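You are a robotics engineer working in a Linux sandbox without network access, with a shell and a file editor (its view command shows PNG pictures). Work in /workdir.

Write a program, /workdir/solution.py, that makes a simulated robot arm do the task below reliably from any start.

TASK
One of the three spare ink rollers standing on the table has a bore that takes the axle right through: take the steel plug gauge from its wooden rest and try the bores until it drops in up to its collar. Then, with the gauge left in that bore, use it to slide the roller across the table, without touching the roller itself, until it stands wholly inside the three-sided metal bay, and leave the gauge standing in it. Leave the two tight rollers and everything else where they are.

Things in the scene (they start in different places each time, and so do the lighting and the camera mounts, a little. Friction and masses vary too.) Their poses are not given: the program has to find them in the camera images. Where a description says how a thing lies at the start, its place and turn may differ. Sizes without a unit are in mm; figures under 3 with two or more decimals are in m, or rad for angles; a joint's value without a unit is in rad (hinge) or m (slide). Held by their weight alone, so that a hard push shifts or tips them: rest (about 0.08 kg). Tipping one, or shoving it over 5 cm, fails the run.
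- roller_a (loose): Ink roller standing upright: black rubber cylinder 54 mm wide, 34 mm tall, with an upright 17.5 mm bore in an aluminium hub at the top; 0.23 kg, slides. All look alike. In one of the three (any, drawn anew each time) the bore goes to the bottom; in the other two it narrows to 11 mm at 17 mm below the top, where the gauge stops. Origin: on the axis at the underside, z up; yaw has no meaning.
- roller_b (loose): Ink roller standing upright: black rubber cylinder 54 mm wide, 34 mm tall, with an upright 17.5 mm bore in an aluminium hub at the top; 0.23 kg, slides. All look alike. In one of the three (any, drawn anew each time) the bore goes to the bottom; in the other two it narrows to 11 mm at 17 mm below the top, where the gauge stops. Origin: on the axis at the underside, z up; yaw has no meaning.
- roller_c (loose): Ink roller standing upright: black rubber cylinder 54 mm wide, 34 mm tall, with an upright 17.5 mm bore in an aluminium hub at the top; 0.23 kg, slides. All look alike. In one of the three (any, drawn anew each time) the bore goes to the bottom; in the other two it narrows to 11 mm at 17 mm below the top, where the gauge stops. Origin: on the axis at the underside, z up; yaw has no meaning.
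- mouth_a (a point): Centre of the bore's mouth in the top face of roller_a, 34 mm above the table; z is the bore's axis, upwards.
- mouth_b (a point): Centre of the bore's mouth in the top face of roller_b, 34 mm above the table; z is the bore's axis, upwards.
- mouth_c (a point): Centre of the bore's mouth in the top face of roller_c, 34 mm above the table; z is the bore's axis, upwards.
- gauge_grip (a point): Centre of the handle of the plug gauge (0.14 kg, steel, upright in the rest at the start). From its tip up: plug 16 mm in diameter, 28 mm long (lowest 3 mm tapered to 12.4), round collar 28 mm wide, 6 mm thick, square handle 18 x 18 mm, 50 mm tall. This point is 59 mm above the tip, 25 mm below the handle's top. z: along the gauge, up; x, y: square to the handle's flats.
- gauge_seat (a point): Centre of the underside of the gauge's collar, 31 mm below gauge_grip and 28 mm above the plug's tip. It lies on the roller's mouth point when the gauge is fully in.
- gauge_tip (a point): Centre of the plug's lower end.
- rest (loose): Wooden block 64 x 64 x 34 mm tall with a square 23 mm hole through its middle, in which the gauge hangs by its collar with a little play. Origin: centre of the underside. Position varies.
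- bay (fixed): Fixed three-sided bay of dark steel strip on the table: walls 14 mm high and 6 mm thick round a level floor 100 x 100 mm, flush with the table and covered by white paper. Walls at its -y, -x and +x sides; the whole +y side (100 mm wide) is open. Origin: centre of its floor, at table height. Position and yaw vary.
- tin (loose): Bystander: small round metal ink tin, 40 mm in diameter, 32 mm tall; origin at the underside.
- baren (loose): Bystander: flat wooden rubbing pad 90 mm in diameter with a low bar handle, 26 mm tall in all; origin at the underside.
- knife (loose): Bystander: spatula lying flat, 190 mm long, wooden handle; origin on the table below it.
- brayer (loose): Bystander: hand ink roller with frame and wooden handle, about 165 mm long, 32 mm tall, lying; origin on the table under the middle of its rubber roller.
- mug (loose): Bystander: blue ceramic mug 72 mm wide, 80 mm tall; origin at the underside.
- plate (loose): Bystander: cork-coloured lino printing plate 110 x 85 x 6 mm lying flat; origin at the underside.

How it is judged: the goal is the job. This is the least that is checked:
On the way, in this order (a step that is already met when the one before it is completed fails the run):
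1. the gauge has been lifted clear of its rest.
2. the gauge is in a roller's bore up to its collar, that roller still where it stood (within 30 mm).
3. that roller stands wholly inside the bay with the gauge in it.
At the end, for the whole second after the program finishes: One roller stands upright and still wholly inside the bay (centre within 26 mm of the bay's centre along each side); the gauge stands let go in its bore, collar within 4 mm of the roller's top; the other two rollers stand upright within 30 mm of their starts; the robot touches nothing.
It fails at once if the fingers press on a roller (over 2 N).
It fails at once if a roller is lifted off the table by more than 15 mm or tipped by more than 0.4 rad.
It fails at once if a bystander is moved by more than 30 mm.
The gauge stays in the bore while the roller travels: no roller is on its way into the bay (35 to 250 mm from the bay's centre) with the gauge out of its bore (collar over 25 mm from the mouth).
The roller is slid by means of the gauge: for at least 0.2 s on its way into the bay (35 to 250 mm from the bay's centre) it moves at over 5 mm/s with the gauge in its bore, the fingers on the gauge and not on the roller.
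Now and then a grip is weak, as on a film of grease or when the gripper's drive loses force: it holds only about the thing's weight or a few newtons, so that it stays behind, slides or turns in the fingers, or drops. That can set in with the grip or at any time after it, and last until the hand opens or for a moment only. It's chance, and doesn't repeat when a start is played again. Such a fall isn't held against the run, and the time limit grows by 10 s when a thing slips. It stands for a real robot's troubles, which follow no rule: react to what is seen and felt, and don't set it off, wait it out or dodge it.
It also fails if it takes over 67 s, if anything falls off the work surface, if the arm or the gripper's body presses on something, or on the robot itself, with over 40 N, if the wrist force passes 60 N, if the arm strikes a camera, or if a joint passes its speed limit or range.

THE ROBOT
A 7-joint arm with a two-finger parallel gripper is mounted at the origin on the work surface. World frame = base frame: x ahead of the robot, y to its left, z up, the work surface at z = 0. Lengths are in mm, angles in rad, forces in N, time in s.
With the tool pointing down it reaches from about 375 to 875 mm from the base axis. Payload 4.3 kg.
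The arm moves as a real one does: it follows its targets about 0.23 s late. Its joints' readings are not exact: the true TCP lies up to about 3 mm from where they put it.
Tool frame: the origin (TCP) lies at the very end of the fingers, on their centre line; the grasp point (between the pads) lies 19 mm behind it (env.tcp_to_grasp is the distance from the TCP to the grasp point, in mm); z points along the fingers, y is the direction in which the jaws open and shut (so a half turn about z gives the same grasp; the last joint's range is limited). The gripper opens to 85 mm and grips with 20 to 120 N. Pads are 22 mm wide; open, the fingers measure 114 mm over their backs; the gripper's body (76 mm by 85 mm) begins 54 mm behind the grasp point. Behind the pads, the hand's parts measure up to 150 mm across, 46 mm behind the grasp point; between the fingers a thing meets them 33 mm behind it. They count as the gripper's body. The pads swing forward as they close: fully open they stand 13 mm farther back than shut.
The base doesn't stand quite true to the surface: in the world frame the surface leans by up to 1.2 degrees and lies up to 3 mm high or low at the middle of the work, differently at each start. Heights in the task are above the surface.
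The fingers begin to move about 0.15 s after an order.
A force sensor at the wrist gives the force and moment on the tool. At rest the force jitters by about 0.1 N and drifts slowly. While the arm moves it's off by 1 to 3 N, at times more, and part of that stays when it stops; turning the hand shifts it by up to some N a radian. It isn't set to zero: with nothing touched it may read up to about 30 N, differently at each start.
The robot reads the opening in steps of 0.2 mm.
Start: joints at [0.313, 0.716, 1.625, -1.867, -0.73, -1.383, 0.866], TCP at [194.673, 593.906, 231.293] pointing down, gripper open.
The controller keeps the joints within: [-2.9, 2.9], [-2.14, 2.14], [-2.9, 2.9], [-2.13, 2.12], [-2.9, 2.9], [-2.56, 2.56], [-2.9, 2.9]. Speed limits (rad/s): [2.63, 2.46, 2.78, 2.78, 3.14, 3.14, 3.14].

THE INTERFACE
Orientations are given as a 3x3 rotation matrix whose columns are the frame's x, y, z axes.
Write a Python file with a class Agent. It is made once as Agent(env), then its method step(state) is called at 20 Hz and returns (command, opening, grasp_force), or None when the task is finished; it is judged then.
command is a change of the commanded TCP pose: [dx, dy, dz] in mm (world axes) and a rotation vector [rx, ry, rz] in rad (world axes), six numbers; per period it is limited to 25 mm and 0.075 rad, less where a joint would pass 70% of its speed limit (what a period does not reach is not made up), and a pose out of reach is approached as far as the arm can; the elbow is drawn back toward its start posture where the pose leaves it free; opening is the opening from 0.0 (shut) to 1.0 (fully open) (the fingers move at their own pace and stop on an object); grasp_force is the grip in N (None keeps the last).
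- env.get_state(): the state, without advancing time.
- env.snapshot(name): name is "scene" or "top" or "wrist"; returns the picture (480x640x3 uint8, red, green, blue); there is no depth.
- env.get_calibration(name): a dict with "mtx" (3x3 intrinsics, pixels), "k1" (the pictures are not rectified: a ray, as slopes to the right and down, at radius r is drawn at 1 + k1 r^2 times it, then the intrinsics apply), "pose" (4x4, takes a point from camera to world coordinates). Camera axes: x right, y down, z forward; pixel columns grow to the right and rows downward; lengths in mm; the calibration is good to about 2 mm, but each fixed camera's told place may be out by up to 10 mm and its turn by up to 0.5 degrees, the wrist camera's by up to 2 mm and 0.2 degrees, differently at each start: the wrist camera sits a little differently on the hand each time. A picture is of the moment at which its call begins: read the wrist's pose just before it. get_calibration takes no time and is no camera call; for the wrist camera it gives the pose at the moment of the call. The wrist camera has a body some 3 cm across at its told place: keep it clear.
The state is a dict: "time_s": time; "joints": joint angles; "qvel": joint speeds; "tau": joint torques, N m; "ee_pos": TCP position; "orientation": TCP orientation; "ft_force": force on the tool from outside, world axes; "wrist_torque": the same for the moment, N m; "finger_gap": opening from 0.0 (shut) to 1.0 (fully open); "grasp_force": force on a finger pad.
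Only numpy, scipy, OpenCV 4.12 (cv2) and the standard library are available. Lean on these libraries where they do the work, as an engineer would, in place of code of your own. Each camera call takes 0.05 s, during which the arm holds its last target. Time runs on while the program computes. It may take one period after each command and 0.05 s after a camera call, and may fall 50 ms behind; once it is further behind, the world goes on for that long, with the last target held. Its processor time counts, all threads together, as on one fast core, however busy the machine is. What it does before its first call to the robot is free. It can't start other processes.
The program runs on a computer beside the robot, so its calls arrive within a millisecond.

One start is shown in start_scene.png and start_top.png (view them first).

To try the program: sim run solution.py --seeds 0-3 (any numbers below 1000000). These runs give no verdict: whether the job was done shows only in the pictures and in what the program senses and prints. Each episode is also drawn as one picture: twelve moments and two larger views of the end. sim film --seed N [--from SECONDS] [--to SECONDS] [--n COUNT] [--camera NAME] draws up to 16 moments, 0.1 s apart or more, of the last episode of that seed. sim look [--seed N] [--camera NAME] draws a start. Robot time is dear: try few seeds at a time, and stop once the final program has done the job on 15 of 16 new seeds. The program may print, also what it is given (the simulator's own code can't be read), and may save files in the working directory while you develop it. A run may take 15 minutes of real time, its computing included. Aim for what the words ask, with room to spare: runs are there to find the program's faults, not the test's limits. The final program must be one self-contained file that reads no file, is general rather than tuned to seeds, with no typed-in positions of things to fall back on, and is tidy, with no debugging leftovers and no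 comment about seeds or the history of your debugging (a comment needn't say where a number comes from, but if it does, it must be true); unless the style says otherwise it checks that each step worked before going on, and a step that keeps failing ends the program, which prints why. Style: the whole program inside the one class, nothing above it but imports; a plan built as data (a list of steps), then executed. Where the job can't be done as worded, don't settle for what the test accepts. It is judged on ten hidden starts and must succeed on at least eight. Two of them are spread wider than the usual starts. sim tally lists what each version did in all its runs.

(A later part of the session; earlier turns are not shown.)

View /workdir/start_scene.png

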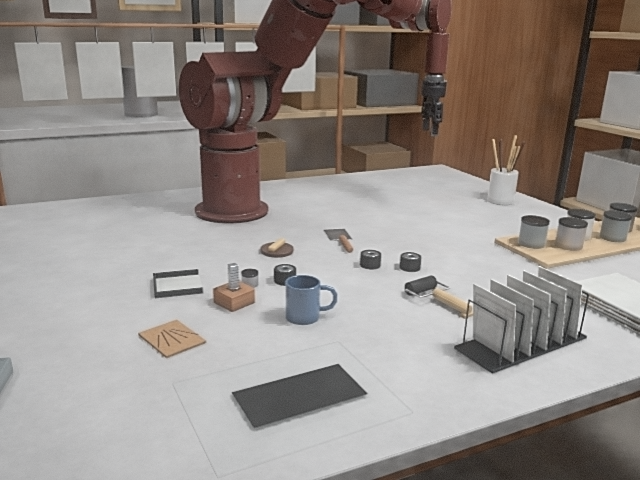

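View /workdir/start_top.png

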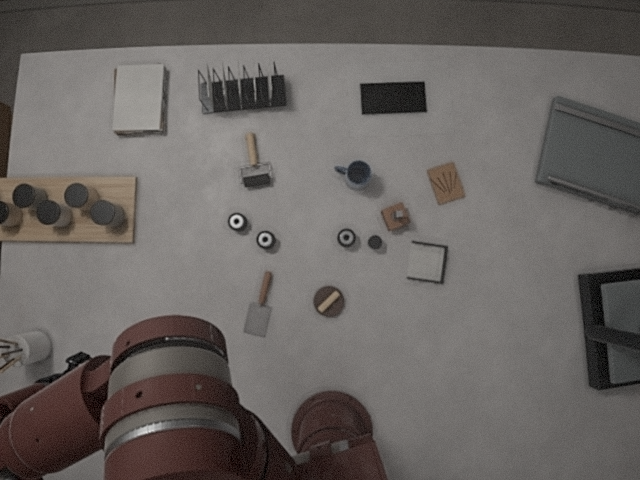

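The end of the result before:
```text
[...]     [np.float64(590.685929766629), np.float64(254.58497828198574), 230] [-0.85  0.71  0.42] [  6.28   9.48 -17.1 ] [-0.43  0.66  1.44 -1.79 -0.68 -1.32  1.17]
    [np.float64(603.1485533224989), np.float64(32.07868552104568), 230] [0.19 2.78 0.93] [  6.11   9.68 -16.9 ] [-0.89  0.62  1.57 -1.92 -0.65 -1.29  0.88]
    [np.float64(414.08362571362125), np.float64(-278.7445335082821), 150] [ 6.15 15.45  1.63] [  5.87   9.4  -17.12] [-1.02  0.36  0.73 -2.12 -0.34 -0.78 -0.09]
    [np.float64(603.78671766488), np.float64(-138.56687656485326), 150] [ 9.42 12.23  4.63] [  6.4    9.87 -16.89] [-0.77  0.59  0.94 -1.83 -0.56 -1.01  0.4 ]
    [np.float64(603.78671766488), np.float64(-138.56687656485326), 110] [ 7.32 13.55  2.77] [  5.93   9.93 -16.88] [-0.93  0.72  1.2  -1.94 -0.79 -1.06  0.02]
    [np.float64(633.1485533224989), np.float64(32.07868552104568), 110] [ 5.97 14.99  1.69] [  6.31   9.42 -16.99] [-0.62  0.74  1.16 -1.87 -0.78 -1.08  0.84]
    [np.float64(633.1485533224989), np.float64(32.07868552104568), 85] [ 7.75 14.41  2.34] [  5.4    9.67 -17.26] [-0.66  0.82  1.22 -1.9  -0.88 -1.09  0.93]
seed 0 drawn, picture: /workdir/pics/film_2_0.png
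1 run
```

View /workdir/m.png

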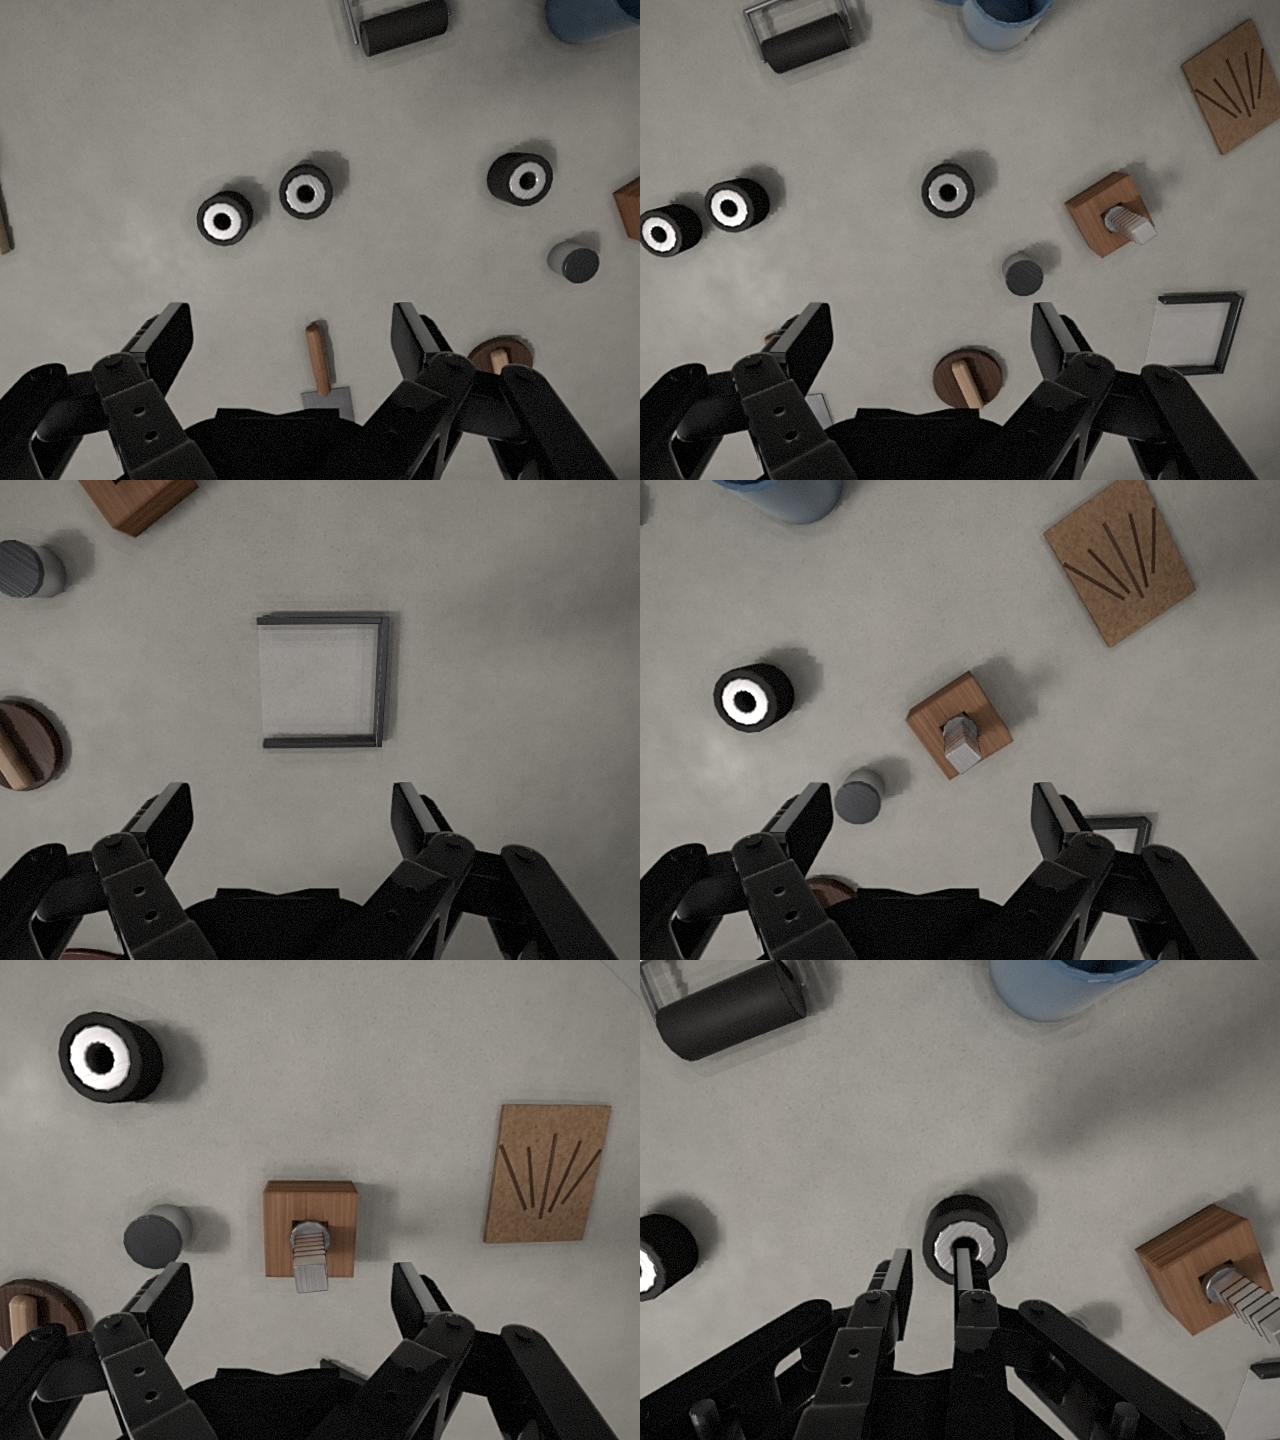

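```bash
cd /workdir; cat > an.py <<'E'
import pickle,numpy as np,cv2
np.set_printoptions(precision=2,suppress=True,linewidth=170)
log,pics=pickle.load(open('d/probe.pk','rb'))
p=log[0][0]['ee_pos'].copy()
for i,(st,c) in enumerate(log[:160]):
    if i%2==0: print(round(st['time_s'],2),p,st['ee_pos']-p,st['joints'],st['ft_force'],st['orientation'][:2,2]*1000)
    p+=c[:3]
c=[cv2.resize(cv2.imread(f'd/p_{t}.png')[y:y+160,x:x+160],None,fx=5,fy=5,interpolation=cv2.INTER_CUBIC) for t,x,y in (('e',230,200),('d',240,170),('e',30,20),('f',245,210))]
cv2.imwrite('m.png',np.vstack([np.hstack(c[i:i+2]) for i in (0,2)]))
E
python3 an.py
```

View /workdir/m.png

```text
0.0 [194.66 593.69 230.91] [0. 0. 0.] [ 0.31  0.72  1.62 -1.87 -0.73 -1.38  0.87] [  5.28  10.15 -17.  ] [-0.5  -0.59]
0.25 [197.53 591.23 230.9 ] [-2.87  2.46  0.01] [ 0.31  0.72  1.62 -1.87 -0.73 -1.38  0.87] [  5.23  10.08 -17.  ] [-0.5  -0.59]
0.35 [205.75 584.19 230.88] [-10.64   9.36   0.05] [ 0.31  0.72  1.62 -1.87 -0.73 -1.38  0.87] [  4.77  11.12 -16.67] [-0.44 -0.56]
0.45 [218.72 573.09 230.85] [-19.33  18.67   0.51] [ 0.3   0.71  1.62 -1.87 -0.73 -1.38  0.87] [  5.14  10.87 -16.34] [-0.42  0.62]
0.55 [235.85 558.42 230.81] [-28.95  26.69   0.3 ] [ 0.28  0.7   1.63 -1.88 -0.72 -1.37  0.88] [  4.49  11.4  -18.51] [-2.71  1.3 ]
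0.65 [256.54 540.7  230.77] [-37.2   32.7    0.22] [ 0.24  0.69  1.63 -1.9  -0.71 -1.36  0.9 ] [  4.21  12.18 -17.  ] [-1.26 -0.07]
0.75 [280.2  520.44 230.71] [-44.1   38.98   0.56] [ 0.2   0.67  1.63 -1.92 -0.69 -1.34  0.91] [  2.24   9.06 -15.99] [ 0.58 -0.16]
0.85 [306.24 498.15 230.65] [-50.08  44.83   0.87] [ 0.15  0.65  1.64 -1.94 -0.68 -1.32  0.93] [  5.28   8.74 -16.76] [0.97 0.23]
0.95 [334.06 474.32 230.59] [-54.88  49.36   0.97] [ 0.09  0.63  1.64 -1.96 -0.66 -1.3   0.95] [  4.11   9.09 -18.43] [1.36 0.04]
1.05 [363.07 449.48 230.52] [-58.88  53.03   1.3 ] [ 0.02  0.61  1.64 -1.97 -0.64 -1.28  0.97] [  5.33  10.74 -16.44] [1.95 0.3 ]
1.15 [392.67 424.14 230.45] [-62.33  56.45   2.15] [-0.04  0.59  1.64 -1.99 -0.63 -1.26  0.99] [  6.24  10.57 -16.96] [2.71 1.85]
1.25 [422.28 398.79 230.39] [-63.57  57.86   2.38] [-0.11  0.58  1.63 -1.99 -0.62 -1.25  1.01] [  4.8   10.51 -16.85] [3.48 1.71]
1.35 [451.28 373.95 230.32] [-63.47  56.68   1.64] [-0.17  0.57  1.61 -1.99 -0.61 -1.24  1.02] [  4.71  12.35 -19.7 ] [ 3.74 -0.91]
1.45 [479.11 350.13 230.26] [-63.72  52.78  -0.47] [-0.22  0.56  1.59 -1.99 -0.6  -1.24  1.04] [  5.46   7.62 -17.41] [ 2.6  -6.89]
1.55 [505.14 327.83 230.2 ] [-62.01  49.89  -0.97] [-0.27  0.56  1.56 -1.97 -0.6  -1.24  1.05] [  5.39  11.16 -16.69] [ 1.59 -8.43]
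1.65 [528.81 307.57 230.14] [-58.62  48.43   0.26] [-0.31  0.56  1.53 -1.95 -0.6  -1.24  1.07] [  6.4   10.78 -15.02] [ 1.35 -3.86]
1.75 [549.5  289.85 230.09] [-53.99  45.9    1.02] [-0.34  0.57  1.51 -1.93 -0.6  -1.24  1.08] [  5.53  11.26 -17.47] [0.58 1.16]
1.85 [566.63 275.19 230.06] [-46.36  39.39   1.27] [-0.36  0.58  1.48 -1.9  -0.62 -1.25  1.1 ] [  7.11   8.73 -17.81] [ 1.84 -1.11]
1.95 [579.6  264.08 230.03] [-36.96  32.75   0.99] [-0.38  0.6   1.46 -1.86 -0.63 -1.27  1.11] [  8.37   9.21 -17.9 ] [1.4  0.07]
2.05 [587.81 257.04 230.01] [-27.33  25.49   0.36] [-0.4   0.62  1.44 -1.83 -0.64 -1.28  1.13] [  8.25   9.69 -16.74] [-0.47  2.42]
2.15 [590.69 254.58 230.  ] [-17.06  16.62  -0.06] [-0.41  0.63  1.43 -1.81 -0.65 -1.29  1.14] [  5.58  10.05 -17.7 ] [-1.18  2.63]
2.25 [590.69 254.58 230.  ] [-8.59  9.01 -0.05] [-0.42  0.64  1.43 -1.8  -0.66 -1.3   1.15] [  6.73   9.1  -16.28] [-0.75  2.08]
2.35 [590.69 254.58 230.  ] [-4.23  4.27 -0.07] [-0.42  0.65  1.43 -1.79 -0.66 -1.31  1.16] [  6.25   9.52 -17.51] [-0.32  0.42]
2.45 [590.69 254.58 230.  ] [-2.18  0.62 -0.51] [-0.43  0.65  1.43 -1.79 -0.67 -1.31  1.16] [  5.92   9.74 -17.4 ] [-0.38 -2.68]
2.55 [590.69 254.58 230.  ] [-1.3  -0.15 -0.22] [-0.43  0.65  1.43 -1.79 -0.67 -1.32  1.16] [  5.93   9.31 -17.28] [ 0.24 -3.07]
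2.65 [590.69 254.58 230.  ] [-0.85  0.71  0.42] [-0.43  0.66  1.44 -1.79 -0.68 -1.32  1.17] [  6.28   9.48 -17.1 ] [ 1.01 -1.37]
2.8 [591.03 248.35 230.  ] [-0.59  7.04  0.61] [-0.44  0.66  1.45 -1.79 -0.68 -1.33  1.17] [  6.18   9.57 -17.61] [1.03 0.05]
2.9 [591.98 231.44 230.  ] [-0.3  22.31  1.08] [-0.44  0.66  1.46 -1.79 -0.68 -1.33  1.17] [  6.09   9.61 -17.1 ] [1.58 1.94]
3.0 [593.38 206.52 230.  ] [ 0.5  40.02  1.82] [-0.46  0.66  1.46 -1.79 -0.68 -1.33  1.17] [  5.4    9.06 -16.39] [2.2  3.79]
3.1 [595.07 176.26 230.  ] [-0.25 52.86  0.87] [-0.5   0.66  1.48 -1.81 -0.68 -1.32  1.15] [  7.01  11.53 -16.5 ] [ 1.43 -1.25]
3.2 [596.92 143.33 230.  ] [-0.92 62.71  0.29] [-0.55  0.65  1.49 -1.83 -0.68 -1.32  1.12] [  5.39   9.28 -17.37] [ 1.43 -2.46]
3.3 [598.76 110.4  230.  ] [-1.07 67.53  0.58] [-0.61  0.64  1.51 -1.86 -0.67 -1.31  1.09] [  6.25   8.96 -17.5 ] [ 1.36 -2.8 ]
3.4 [600.46  80.14 230.  ] [-0.51 66.37  1.04] [-0.67  0.63  1.52 -1.88 -0.66 -1.3   1.05] [  5.01   8.51 -15.99] [ 2.2  -3.77]
3.5 [601.85  55.22 230.  ] [-0.03 59.4   1.19] [-0.74  0.62  1.54 -1.89 -0.66 -1.29  1.  ] [  7.09   9.97 -18.48] [ 2.38 -4.48]
3.6 [602.8   38.31 230.  ] [ 0.41 46.59  1.11] [-0.79  0.62  1.55 -1.9  -0.65 -1.29  0.96] [  4.99   9.37 -18.89] [ 2.01 -4.89]
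3.7 [603.15  32.08 230.  ] [ 1.04 27.97  0.98] [-0.84  0.62  1.55 -1.91 -0.65 -1.29  0.93] [  5.99   7.95 -16.65] [ 1.62 -4.9 ]
3.8 [603.15  32.08 230.  ] [ 1.58 10.7   1.08] [-0.87  0.62  1.56 -1.91 -0.65 -1.29  0.9 ] [  6.6    8.03 -16.38] [ 1.68 -4.72]
3.9 [603.15  32.08 230.  ] [1.5  3.28 0.99] [-0.89  0.62  1.56 -1.92 -0.65 -1.29  0.89] [  6.23   8.59 -17.7 ] [ 1.86 -2.92]
4.0 [603.15  32.08 230.  ] [0.73 2.23 0.73] [-0.89  0.62  1.57 -1.92 -0.65 -1.29  0.88] [  5.46   9.79 -17.19] [ 1.24 -1.61]
4.1 [603.15  32.08 230.  ] [0.28 2.69 0.75] [-0.89  0.62  1.57 -1.92 -0.65 -1.29  0.88] [  5.98   9.62 -17.07] [ 1.24 -1.55]
4.2 [603.15  32.08 230.  ] [0.19 2.78 0.93] [-0.89  0.62  1.57 -1.92 -0.65 -1.29  0.88] [  6.11   9.68 -16.9 ] [ 1.63 -1.25]
4.35 [600.74  28.12 228.98] [2.62 5.73 2.21] [-0.9   0.62  1.57 -1.92 -0.65 -1.29  0.88] [  6.1    9.46 -17.5 ] [ 2.15 -0.83]
4.45 [593.96  16.97 226.11] [ 8.53 14.77  4.67] [-0.9   0.62  1.57 -1.92 -0.65 -1.29  0.88] [  6.54  10.23 -17.49] [ 1.47 -1.33]
4.55 [583.49  -0.25 221.68] [16.49 27.22  6.87] [-0.92  0.62  1.58 -1.93 -0.65 -1.28  0.87] [  7.33  11.04 -17.61] [1.44 1.1 ]
4.65 [569.99 -22.44 215.97] [23.31 39.61  8.76] [-0.95  0.61  1.59 -1.96 -0.65 -1.26  0.86] [  7.11   9.97 -17.53] [-0.16  4.67]
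4.75 [554.13 -48.51 209.26] [29.32 49.49 11.29] [-0.99  0.6   1.6  -1.99 -0.64 -1.24  0.85] [  5.56   8.6  -16.06] [-0.72  4.57]
4.85 [536.6  -77.33 201.84] [34.84 57.41 13.82] [-1.05  0.59  1.62 -2.03 -0.63 -1.21  0.82] [  6.61   8.66 -17.57] [0.39 4.07]
4.95 [ 518.06 -107.81  193.99] [39.1  65.32 15.14] [-1.11  0.56  1.62 -2.08 -0.61 -1.17  0.77] [  6.86   9.49 -16.56] [0.66 7.83]
5.05 [ 499.18 -138.85  186.01] [41.88 75.15 14.12] [-1.13  0.51  1.55 -2.11 -0.56 -1.09  0.67] [  6.15   9.43 -17.72] [-6.21 14.51]
5.15 [ 480.63 -169.33  178.16] [42.85 76.68 13.  ] [-1.11  0.44  1.41 -2.12 -0.5  -1.02  0.54] [  2.76   8.56 -19.89] [-16.76  10.67]
5.25 [ 463.1  -198.16  170.74] [42.98 73.27 14.29] [-1.07  0.38  1.24 -2.12 -0.44 -0.96  0.41] [  6.24   6.26 -15.99] [-19.14   2.24]
5.35 [ 447.25 -224.22  164.03] [42.07 70.1  15.59] [-1.03  0.35  1.08 -2.12 -0.4  -0.9   0.29] [  6.3    9.12 -15.76] [-15.89  -1.33]
5.45 [ 433.75 -246.42  158.32] [39.46 66.07 14.85] [-1.    0.34  0.96 -2.12 -0.37 -0.87  0.18] [  5.25   9.16 -16.44] [-12.66   0.02]
5.55 [ 423.27 -263.64  153.89] [34.82 58.74 13.04] [-1.    0.34  0.87 -2.12 -0.35 -0.84  0.1 ] [  5.7  10.  -15.3] [-10.06   1.43]
5.65 [ 416.49 -274.78  151.02] [28.82 49.04 11.22] [-1.    0.34  0.81 -2.12 -0.34 -0.81  0.03] [  4.93   9.15 -16.12] [-7.55  0.35]
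5.75 [ 414.08 -278.74  150.  ] [20.97 36.74  8.16] [-1.01  0.35  0.77 -2.12 -0.34 -0.8  -0.02] [  6.08   8.12 -16.28] [-6.35 -0.01]
5.85 [ 414.08 -278.74  150.  ] [13.48 25.33  5.  ] [-1.02  0.35  0.75 -2.12 -0.34 -0.79 -0.05] [  6.05   8.57 -17.38] [-6.22  0.52]
5.95 [ 414.08 -278.74  150.  ] [ 9.3  19.46  3.06] [-1.02  0.36  0.74 -2.12 -0.34 -0.78 -0.07] [  6.75   9.01 -16.69] [-6.59  1.42]
6.05 [ 414.08 -278.74  150.  ] [ 7.65 17.3   2.13] [-1.02  0.36  0.73 -2.12 -0.34 -0.78 -0.08] [  5.95   9.56 -17.03] [-6.7   1.86]
6.15 [ 414.08 -278.74  150.  ] [ 6.83 16.24  1.79] [-1.02  0.36  0.73 -2.12 -0.34 -0.78 -0.08] [  5.96   9.75 -17.02] [-6.76  1.64]
6.25 [ 414.08 -278.74  150.  ] [ 6.15 15.45  1.63] [-1.02  0.36  0.73 -2.12 -0.34 -0.78 -0.09] [  5.87   9.4  -17.12] [-7.04  1.34]
6.4 [ 419.4  -274.82  150.  ] [ 0.23 10.99  1.37] [-1.02  0.36  0.73 -2.12 -0.34 -0.78 -0.09] [  6.11   9.58 -17.24] [-7.53  1.4 ]
6.5 [ 433.81 -264.17  150.  ] [-12.99   0.37   1.32] [-1.02  0.36  0.73 -2.12 -0.34 -0.78 -0.08] [  4.54   8.94 -17.36] [-6.43  1.86]
6.6 [ 455.06 -248.47  150.  ] [-26.97 -11.92   1.48] [-1.01  0.37  0.73 -2.11 -0.34 -0.78 -0.06] [  4.8    8.3  -17.41] [-1.71  3.07]
6.7 [ 480.86 -229.4   150.  ] [-39.97 -22.76   1.76] [-0.98  0.38  0.73 -2.1  -0.35 -0.79 -0.03] [  7.33   8.43 -15.86] [-2.69  1.85]
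6.8 [ 508.94 -208.66  150.  ] [-48.48 -29.53   1.79] [-0.94  0.39  0.74 -2.07 -0.36 -0.81  0.02] [  4.87   8.08 -17.72] [-3.19  1.53]
6.9 [ 537.01 -187.91  150.  ] [-52.41 -32.4    1.66] [-0.9   0.42  0.74 -2.04 -0.38 -0.83  0.07] [  4.71   9.18 -14.51] [-3.19  2.46]
7.0 [ 562.81 -168.85  150.  ] [-51.72 -32.03   1.54] [-0.85  0.45  0.75 -1.99 -0.4  -0.86  0.13] [  5.87   9.24 -16.27] [-3.47  2.98]
7.1 [ 584.06 -153.15  150.  ] [-46.03 -27.93   1.34] [-0.8   0.48  0.77 -1.95 -0.42 -0.89  0.19] [  6.69   9.94 -15.58] [-3.53  3.41]
7.2 [ 598.48 -142.49  150.  ] [-35.31 -19.62   1.03] [-0.76  0.51  0.79 -1.9  -0.45 -0.92  0.24] [  5.42   9.45 -16.47] [-3.51  4.05]
7.3 [ 603.79 -138.57  150.  ] [-19.57  -7.11   0.61] [-0.74  0.54  0.81 -1.86 -0.47 -0.95  0.28] [  6.29   9.69 -17.54] [-3.34  5.16]
7.4 [ 603.79 -138.57  150.  ] [-4.85  4.85  0.13] [-0.73  0.56  0.84 -1.83 -0.49 -0.97  0.32] [  6.36  10.49 -15.74] [-3.    6.72]
7.5 [ 603.79 -138.57  150.  ] [ 2.4  12.09 -0.12] [-0.73  0.58  0.86 -1.82 -0.51 -0.99  0.35] [  6.27  10.   -16.9 ] [-4.1   6.62]
7.6 [ 603.79 -138.57  150.  ] [ 5.59 14.92  1.19] [-0.74  0.58  0.89 -1.82 -0.53 -1.    0.37] [  6.04  10.08 -17.7 ] [-3.96  3.7 ]
7.7 [ 603.79 -138.57  150.  ] [ 8.85 13.84  3.85] [-0.75  0.59  0.92 -1.82 -0.54 -1.01  0.38] [  6.12   9.96 -17.36] [0.66 1.3 ]
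7.8 [ 603.79 -138.57  150.  ] [ 9.42 12.23  4.63] [-0.77  0.59  0.94 -1.83 -0.56 -1.01  0.4 ] [  6.4    9.87 -16.89] [ 1.44 -0.05]
7.95 [ 603.79 -138.57  148.88] [ 7.01 12.32  3.72] [-0.79  0.59  0.97 -1.84 -0.57 -1.02  0.42] [  5.81   9.64 -16.87] [-3.7   0.38]
8.05 [ 603.79 -138.57  145.84] [ 6.62 12.75  5.72] [-0.8   0.6   0.99 -1.84 -0.58 -1.03  0.42] [  5.94   9.82 -17.32] [-5.07  0.63]
8.15 [ 603.79 -138.57  141.36] [ 7.18 12.88  9.06] [-0.81  0.61  1.01 -1.85 -0.6  -1.03  0.41] [  5.24   8.89 -16.93] [-4.47 -0.49]
8.25 [ 603.79 -138.57  135.92] [ 7.54 13.45 11.9 ] [-0.83  0.61  1.03 -1.86 -0.62 -1.03  0.39] [  6.25   8.78 -16.77] [-3.98 -0.95]
```

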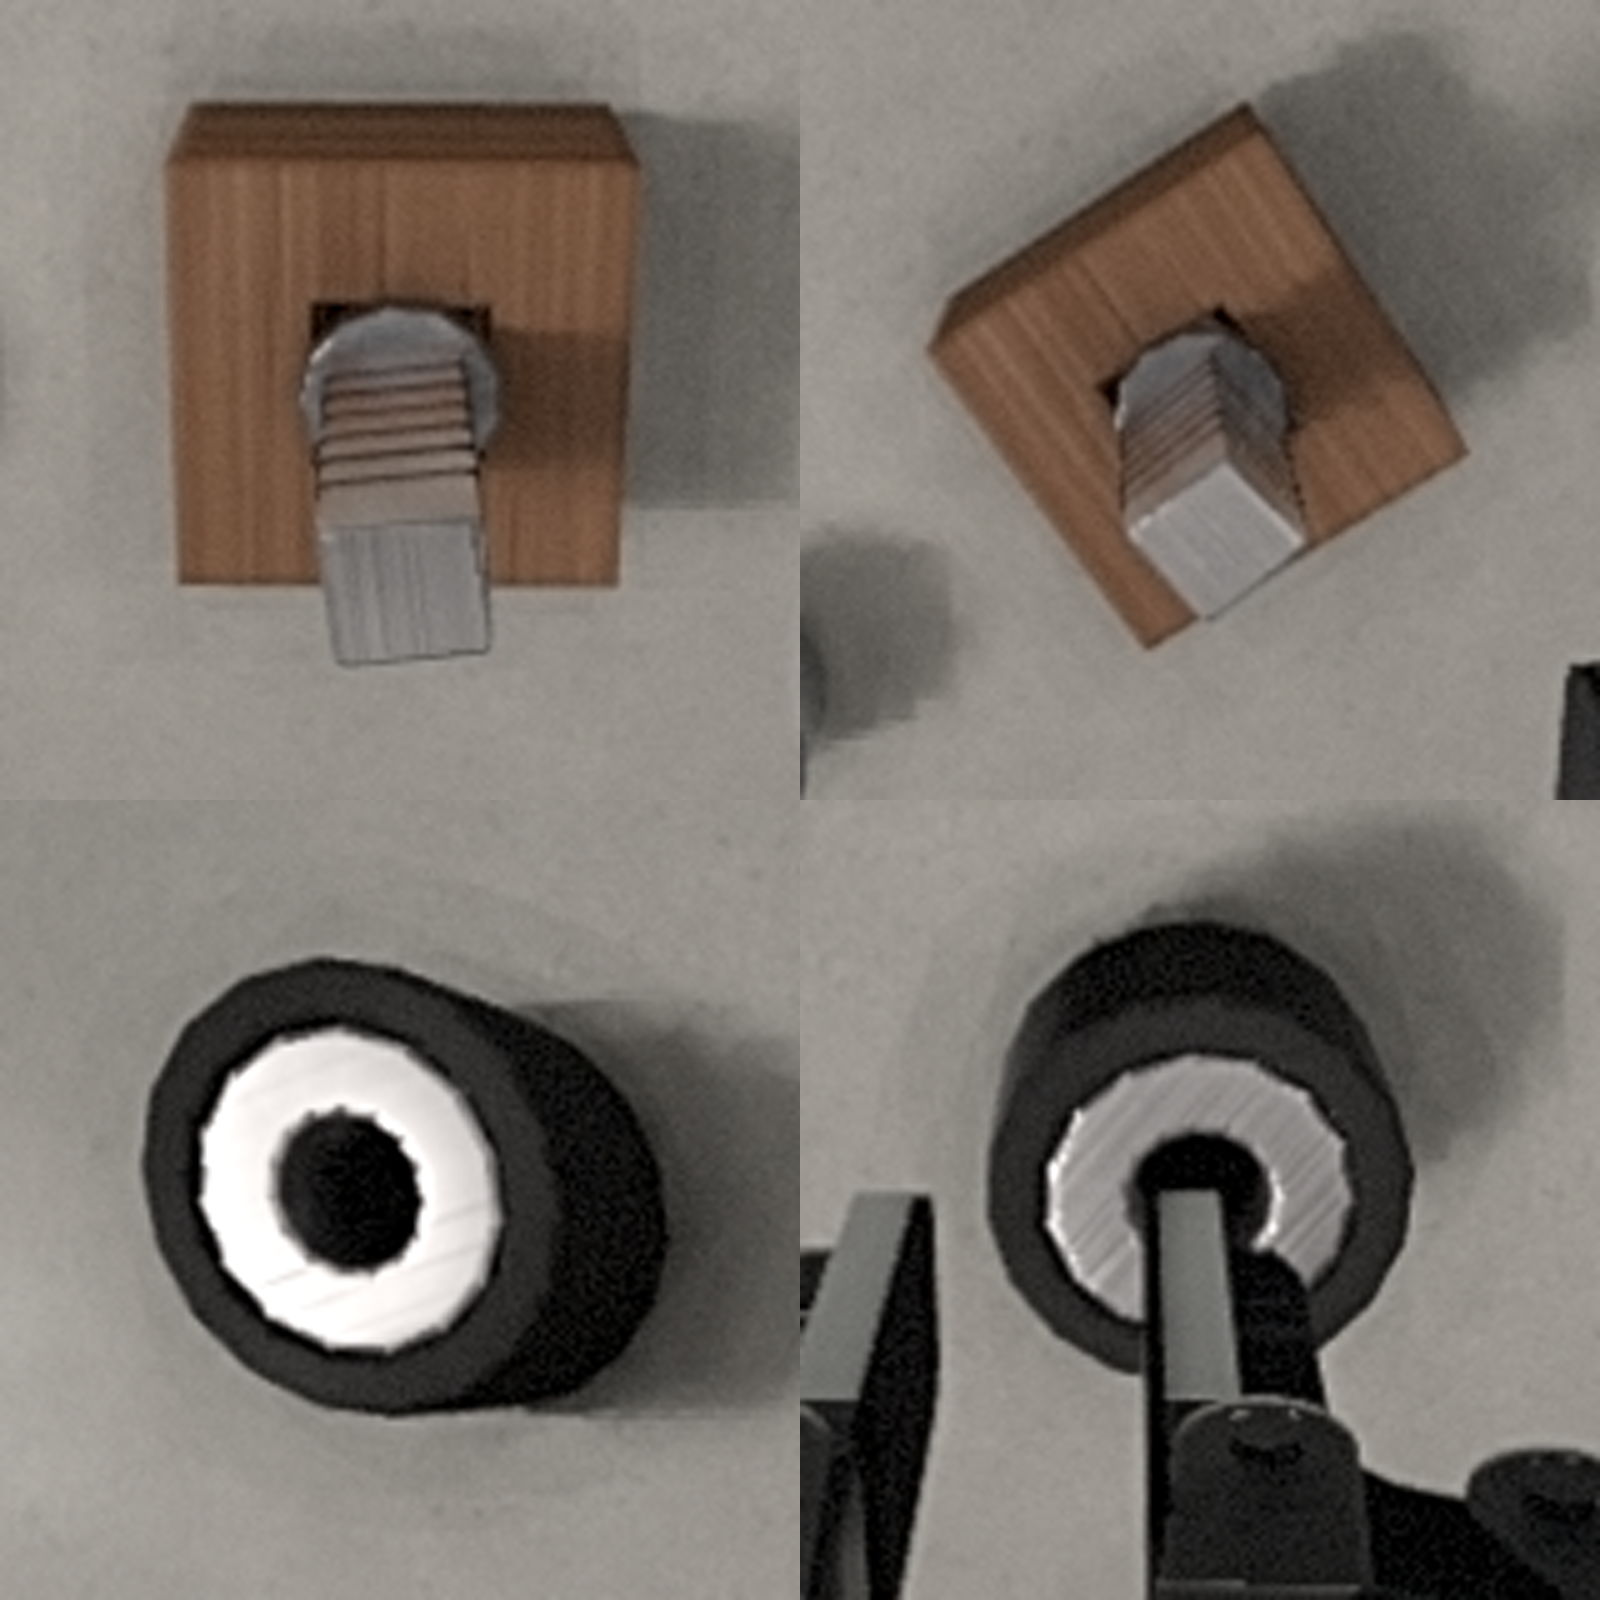

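```bash
cd /workdir; cat > an.py <<'E'
import pickle,numpy as np,cv2
from scipy.optimize import least_squares
from scipy.special import gammaincc
from scipy.spatial.transform import Rotation as Rot
np.set_printoptions(precision=3,suppress=True,linewidth=170)
log,pics=pickle.load(open('d/probe.pk','rb'))
t=np.array([s['time_s'] for s,c in log]);Y=np.array([s['ee_pos'] for s,c in log]);U=np.array([c[:3] for s,c in log])
t[0]=.15
n=80
def res(p):
    dt=t[:n,None]-t[None,:n]
    W=np.where(dt>0,1-gammaincc(p[0],np.maximum(dt-p[2],0)/p[1]),0)
    return (Y[0]+W@U[:n]-Y[:n]).ravel()
for x in ([2,.08,.07],[3,.06,.03]):
    r=least_squares(res,x);print(r.x,r.fun.std())
print(res([2,.085,.06]).std(),res([4,.0575,0]).std())
# kinematics
Q=np.array([s['joints'] for s,c in log]);RR=np.array([s['orientation'] for s,c in log])
print(Q.min(0),Q.max(0))
E
python3 an.py
cat > topd.py <<'E'
import pickle,numpy as np,cv2,time
log,pics=pickle.load(open('d/probe.pk','rb'))
cal=pics[0][3]
def project(cal,p):
    q=(p-cal['pose'][:3,3])@cal['pose'][:3,:3]; s=q[...,:2]/q[...,2:]
    s=s*(1+cal['k1']*(s*s).sum(-1,keepdims=True)); return s*np.diag(cal['mtx'])[:2]+cal['mtx'][:2,2]
C=2.5
G=np.stack(np.meshgrid(np.arange(250,950,C),np.arange(-600,600,C),indexing='ij'),-1)
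out=[]
for k in range(1,13):
    im=cv2.imread(f'pics/look_{k}.png')[...,::-1].astype(np.float32)
    uv=project(cal,np.dstack([G,np.full(G.shape[:2],30)])).astype(np.float32)
    o=cv2.remap(im,uv,None,cv2.INTER_LINEAR)
    bg=cv2.medianBlur(o.astype(np.uint8),71).astype(np.float32)+1
    r=cv2.GaussianBlur(o,(0,0),1)/bg; g=r.mean(2)
    warm=(r[...,0]-r[...,2])/(g+.1)
    vis=np.zeros(o.shape,np.uint8)+255
    vis[np.abs(g-1)>.14]=180; vis[g<.6]=0; vis[warm>.2]=(0,100,255); vis[warm<-.2]=(255,0,0)
    out.append(vis)
cv2.imwrite('m.png',np.vstack([np.hstack(out[i:i+3]) for i in (0,3,6,9)]))
E
python3 topd.py
```

View /workdir/m.png

```text
[0.473 0.191 0.15 ] 1.4186113691393412
[0.472 0.191 0.15 ] 1.4182188743929307
2.4818665265737008 2.439809825363214
[-1.133  0.341  0.726 -2.125 -0.874 -1.383 -0.086] [ 0.313  0.816  1.639 -1.789 -0.34  -0.78   1.173]
```

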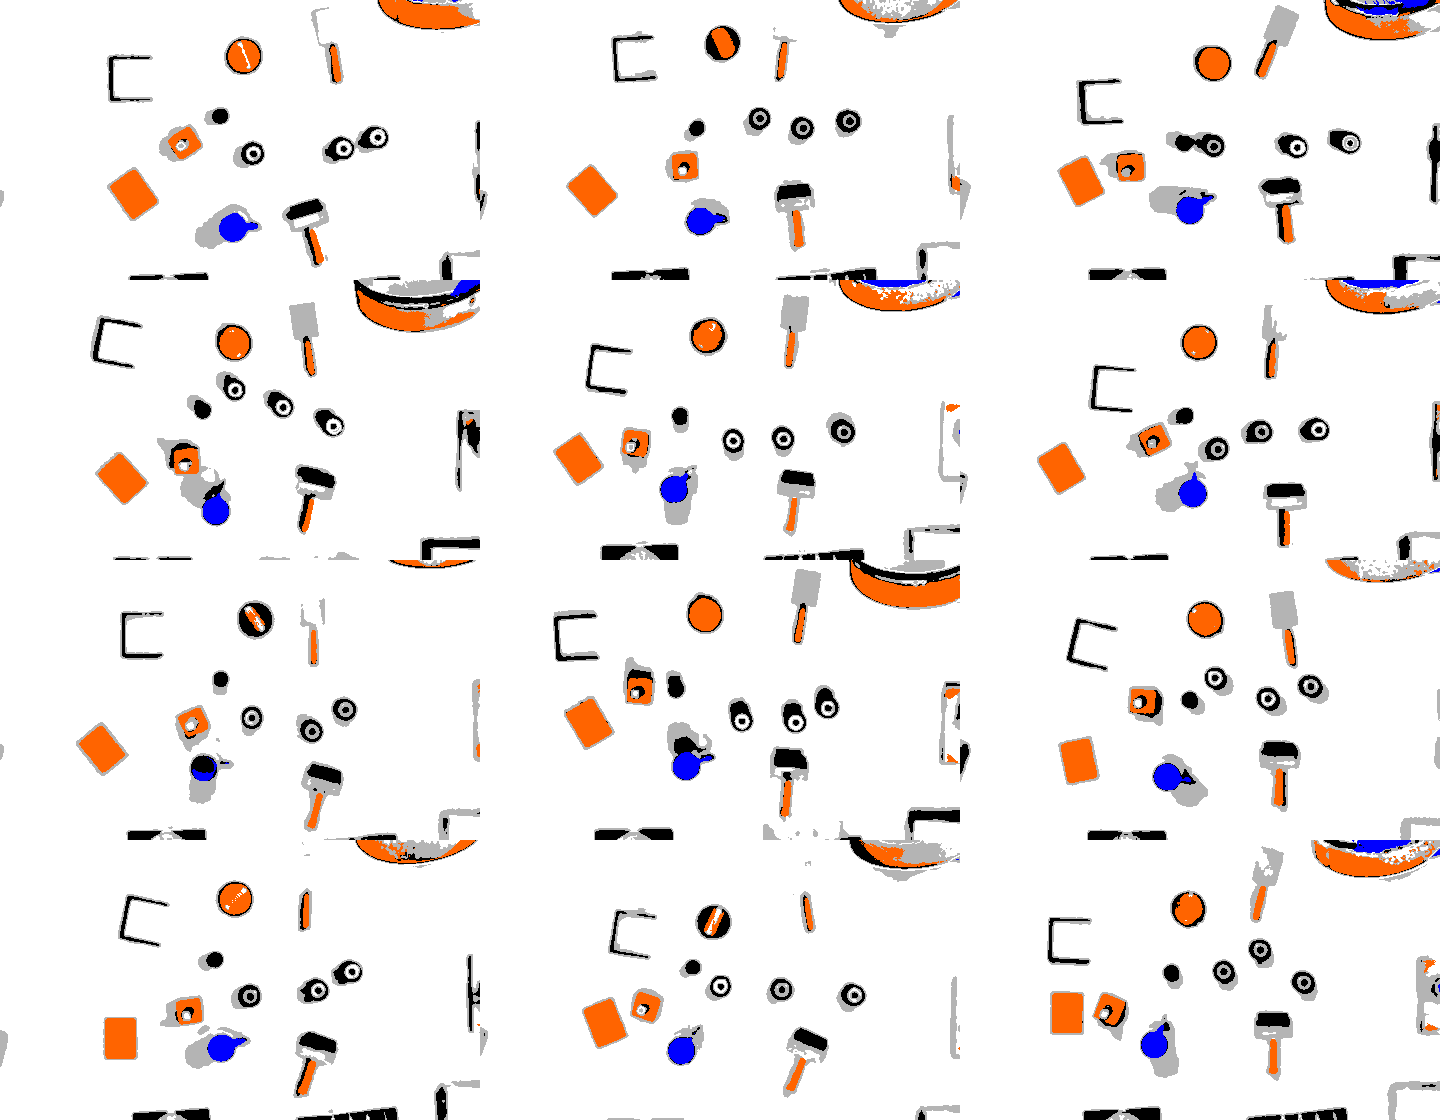

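```bash
cd /workdir; cat > vis.py <<'E'
import cv2
import numpy as np
from scipy.spatial.transform import Rotation
class V:
    GROOVES=(13.,19.,25.,31.,37.,43.)
    EITHER, DARK_INSIDE, BRIGHT_INSIDE, GROOVE = 0, 1, -1, 2
    rng=np.random.default_rng(0)
    @staticmethod
    def frame(position, turn=(0, 0, 0)):
        pose = np.eye(4)
        pose[:3, :3] = Rotation.from_rotvec(turn).as_matrix()
        pose[:3, 3] = position
        return pose
    @staticmethod
    def carry(pose, points):
        return points @ pose[:3, :3].T + pose[:3, 3]
    @staticmethod
    def project(view, points):
        local = (points - view["pose"][:3, 3]) @ view["pose"][:3, :3]
        slope = local[..., :2] / local[..., 2:]
        slope *= 1 + view["k1"] * (slope ** 2).sum(-1, keepdims=True)
        return (slope * np.diag(view["mtx"])[:2] + view["mtx"][:2, 2]).astype(np.float32)
    @staticmethod
    def circle(radius, z, kind, count=32):
        a = np.linspace(0, 2 * np.pi, count, endpoint=False)
        c, s, o = np.cos(a), np.sin(a), np.ones(count)
        return np.column_stack([radius * c, radius * s, z * o, -s, c, 0 * o, kind * o])
    @staticmethod
    def line(start, end, kind, count=6):
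        start, along = np.array(start, float), np.subtract(end, start)
        share = (np.arange(count)[:, None] + 1) / (count + 1)
        return np.hstack([start + share * along, np.tile([*along / np.linalg.norm(along), kind], (count, 1))])
    def square(self, half, z, kind, count=6):
        corners = [(half, half, z), (-half, half, z), (-half, -half, z), (half, -half, z)]
        return np.vstack([self.line(corners[i - 1], corners[i], kind, count) for i in range(4)])
    @staticmethod
    def visible(edges, eye, solid):
        rays = eye - edges[:, :3]
        rays /= np.linalg.norm(rays, axis=1, keepdims=True)
        samples = edges[:, None, :3] + rays[:, None] * np.arange(1.5, 90, 1.5)[:, None]
        return edges[~solid(samples).any(1)]
    @staticmethod
    def in_gauge(p):
        r, z = np.hypot(p[..., 0], p[..., 1]), p[..., 2]
        return (((r < 7.7) & (z > -25) & (z <= 0)) | ((r < 13.7) & (z > 0) & (z < 5.9))
                | ((np.abs(p[..., :2]).max(-1) < 8.9) & (z > 5) & (z < 55.9)))
    def roller_edges(self, eye):
        top, foot = self.circle(26.7, 0, self.DARK_INSIDE), self.circle(26.7, -34, self.DARK_INSIDE)
        near = top[:, :2] @ eye[:2] > 26.7 ** 2
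        return np.vstack([self.circle(self.HUB, 0, self.BRIGHT_INSIDE), self.circle(8.75, 0, self.DARK_INSIDE, 16), top[~near], foot[near]])
    HUB=19
    def rest_edges(self, eye):
        edges = np.vstack([self.square(32, 0, self.EITHER, 14), self.square(32, -34, self.EITHER, 8)])
        return self.visible(edges, eye, lambda p: (np.abs(p[..., :2]).max(-1) < 31.9) & (p[..., 2] < 0))
    def gauge_edges(self, eye, hidden):
        side = np.array([-eye[1], eye[0]]) / np.hypot(*eye[:2])
        edges = [self.circle(13.85, 6, self.EITHER), self.circle(13.85, 0, self.EITHER), self.circle(7.9, -25, self.EITHER,24), self.square(9, 56, self.EITHER, 8)]
        edges += [self.line((*side * s, -25), (*side * s, 0), self.EITHER, 10) for s in (-8, 8)]
        edges += [self.line((x, y, 6), (x, y, 56), self.EITHER, 10) for x in (-9, 9) for y in (-9, 9)]
        edges += [self.square(9, z, self.GROOVE, 4) for z in self.GROOVES]
        return self.visible(np.vstack(edges), eye, lambda p: self.in_gauge(p) | hidden(p))
    def bay_edges(self, eye):
        outer = [(-56, 50), (-56, -56), (56, -56), (56, 50), (50, 50), (50, -50), (-50, -50), (-50, 50)]
        edges = []
        for i in range(8):
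            a, b = np.array(outer[i - 1]), np.array(outer[i])
            facing = (b - a) @ (-(eye[1] - a[1]), eye[0] - a[0]) > 0
            z = 0 if facing else 14
            edges.append(self.line((*a, z), (*b, z), self.DARK_INSIDE, 12 if np.abs(b - a).max() > 10 else 2))
        return np.vstack(edges)
    def fit(self, view, model, pose, spread, coarse=2.5):
        spread = np.array(spread, float)
        for blur, shrink in ((coarse, 1.0), (0.7, 0.25)):
            edges = model(self.carry(np.linalg.inv(pose), view["pose"][:3, 3]))
            points, kind = edges[:, :3], edges[:, 6]
            along = (self.project(view, self.carry(pose, points + edges[:, 3:6])) - self.project(view, self.carry(pose, points)))
            across = along[:, ::-1] * np.float32([-1, 1]) / np.linalg.norm(along, axis=1, keepdims=True) * (0.5 + blur)
            image = cv2.GaussianBlur(view["image"], (0, 0), blur)
            def score(moves):
                turns = Rotation.from_rotvec(moves[:, 3:]).as_matrix()
                pixels = self.project(view, self.carry(pose, points @ turns.transpose(0, 2, 1) + moves[:, None, :3]))
                inner, middle, outer = (cv2.remap(image, pixels + k * across, None, cv2.INTER_LINEAR, borderMode=cv2.BORDER_REPLICATE) for k in (-1, 0, 1))
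                step = outer - inner
                mean=np.float32([1/3]*3)
                strength = np.select([kind == self.EITHER, kind == self.GROOVE],
                    [np.sqrt(step ** 2 @ mean), 2*(np.minimum(inner, outer) - middle) @ mean], kind * (step @ mean))
                strength = np.maximum(strength, 0)
                return (strength / (strength + 25)).mean(1)
            mean, cov = np.zeros(6), np.diag((spread * shrink) ** 2)
            for count in (400, 150, 150, 100, 100, 100):
                moves = self.rng.multivariate_normal(mean, cov, count)
                best = moves[np.argsort(-score(moves))[:count // 7]]
                cov = 0.8 * (best - mean).T @ (best - mean) / len(best)
                mean = best.mean(0)
            quality = score(mean[None])[0]
            pose = pose @ self.frame(mean[:3], mean[3:])
        return pose, quality
def draw(v,view,model,pose,S=5,h=80):
    e=model(v.carry(np.linalg.inv(pose),view['pose'][:3,3])); uv=v.project(view,v.carry(pose,e[:,:3]))
    c=np.round(uv.mean(0)).astype(int)-h
    M=np.float32([[S,0,-c[0]*S],[0,S,-c[1]*S]])
    im=cv2.warpAffine(np.clip(view['image'],0,255).astype(np.uint8)[...,::-1].copy(),M,(2*h*S,2*h*S),flags=cv2.INTER_CUBIC)
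    for p,k in zip(uv,e[:,6]): cv2.circle(im,tuple(np.round((p-c)*S).astype(int).tolist()),2,(0,0,255) if k==2 else (0,255,0),-1)
    return im
E
cat > t1.py <<'E'
from vis import *
import pickle,time
np.set_printoptions(precision=2,suppress=True,linewidth=170)
log,pics=pickle.load(open('d/probe.pk','rb'))
W={t:dict(c,image=im.astype(np.float32)) for t,n,im,c,s in pics}
v=V();o=[]
def f(t,m,p,s,show=0,**k):
    t0=time.time();p,q=v.fit(W[t],m,p,s,**k);print(t,p[:3,3],Rotation.from_matrix(p[:3,:3]).as_rotvec(),round(q,3),round(time.time()-t0,2))
    if show:o.append(draw(v,W[t],m,p,4))
    return p
for h in (18.5,19):
  v.HUB=h
  for t in 'abdef': f(t,v.roller_edges,v.frame([633,32,34]),[8,8,4,0,0,0],t=='e' and h==19,coarse=4)
for t in 'bc': f(t,v.bay_edges,v.frame([444,-278,0]),[8,8,4,0,0,.06],t=='c',coarse=4)
for t in 'bde': r=f(t,v.rest_edges,v.frame([604,-138,34],[0,0,.6]),[8,8,4,0,0,.15],t=='e',coarse=4)
m=lambda e:v.gauge_edges(e,lambda p:p[...,2]<1.6)
for t in 'de':
  for y in (-.5,0,.2,.8): f(t,m,r@v.frame([0,0,0],[0,0,y]),[2,2,1,0,0,.15],y==0,coarse=1.5)
o.append(o[0]*0)
cv2.imwrite('m.png',np.vstack([np.hstack(o[:3]),np.hstack(o[3:6])]))
E
python3 t1.py
```

View /workdir/m.png

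```text
a [623.38  28.19  32.22] [0. 0. 0.] 0.763 0.07
b [623.64  31.35  36.66] [0. 0. 0.] 0.758 0.05
d [623.28  34.23  34.43] [0. 0. 0.] 0.802 0.06
e [622.8   32.92  34.45] [0. 0. 0.] 0.778 0.05
f [624.    30.97  35.71] [0. 0. 0.] 0.63 0.05
a [623.19  26.34  29.07] [0. 0. 0.] 0.767 0.06
b [623.17  31.36  32.64] [0. 0. 0.] 0.764 0.06
d [622.72  35.38  32.96] [0. 0. 0.] 0.805 0.07
e [622.67  33.29  33.67] [0. 0. 0.] 0.781 0.06
f [623.24  30.87  34.22] [0. 0. 0.] 0.638 0.05
b [ 437.87 -278.88   -1.59] [0.   0.   0.01] 0.648 0.06
c [ 437.79 -276.39   -0.22] [0.   0.   0.01] 0.556 0.06
b [ 607.84 -125.4    48.3 ] [0.   0.   0.59] 0.348 0.06
d [ 608.74 -140.9    54.54] [-0.   -0.    0.59] 0.396 0.06
e [ 598.85 -141.23   36.4 ] [0.   0.   0.59] 0.511 0.05
d [ 599.34 -141.4    36.9 ] [0.   0.   0.75] 0.289 0.08
d [ 598.69 -141.45   35.26] [0.   0.   0.75] 0.293 0.07
d [ 598.38 -141.49   34.56] [0.   0.   0.74] 0.294 0.06
d [ 597.28 -141.74   31.83] [0.   0.   0.76] 0.296 0.07
e [ 598.38 -141.5    35.98] [-0.   -0.    0.54] 0.313 0.06
e [ 597.58 -143.08   34.7 ] [0.   0.   0.76] 0.313 0.07
e [ 598.15 -142.64   35.11] [0.   0.   0.74] 0.282 0.08
e [ 598.72 -142.23   36.89] [0.   0.   0.74] 0.268 0.09
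```

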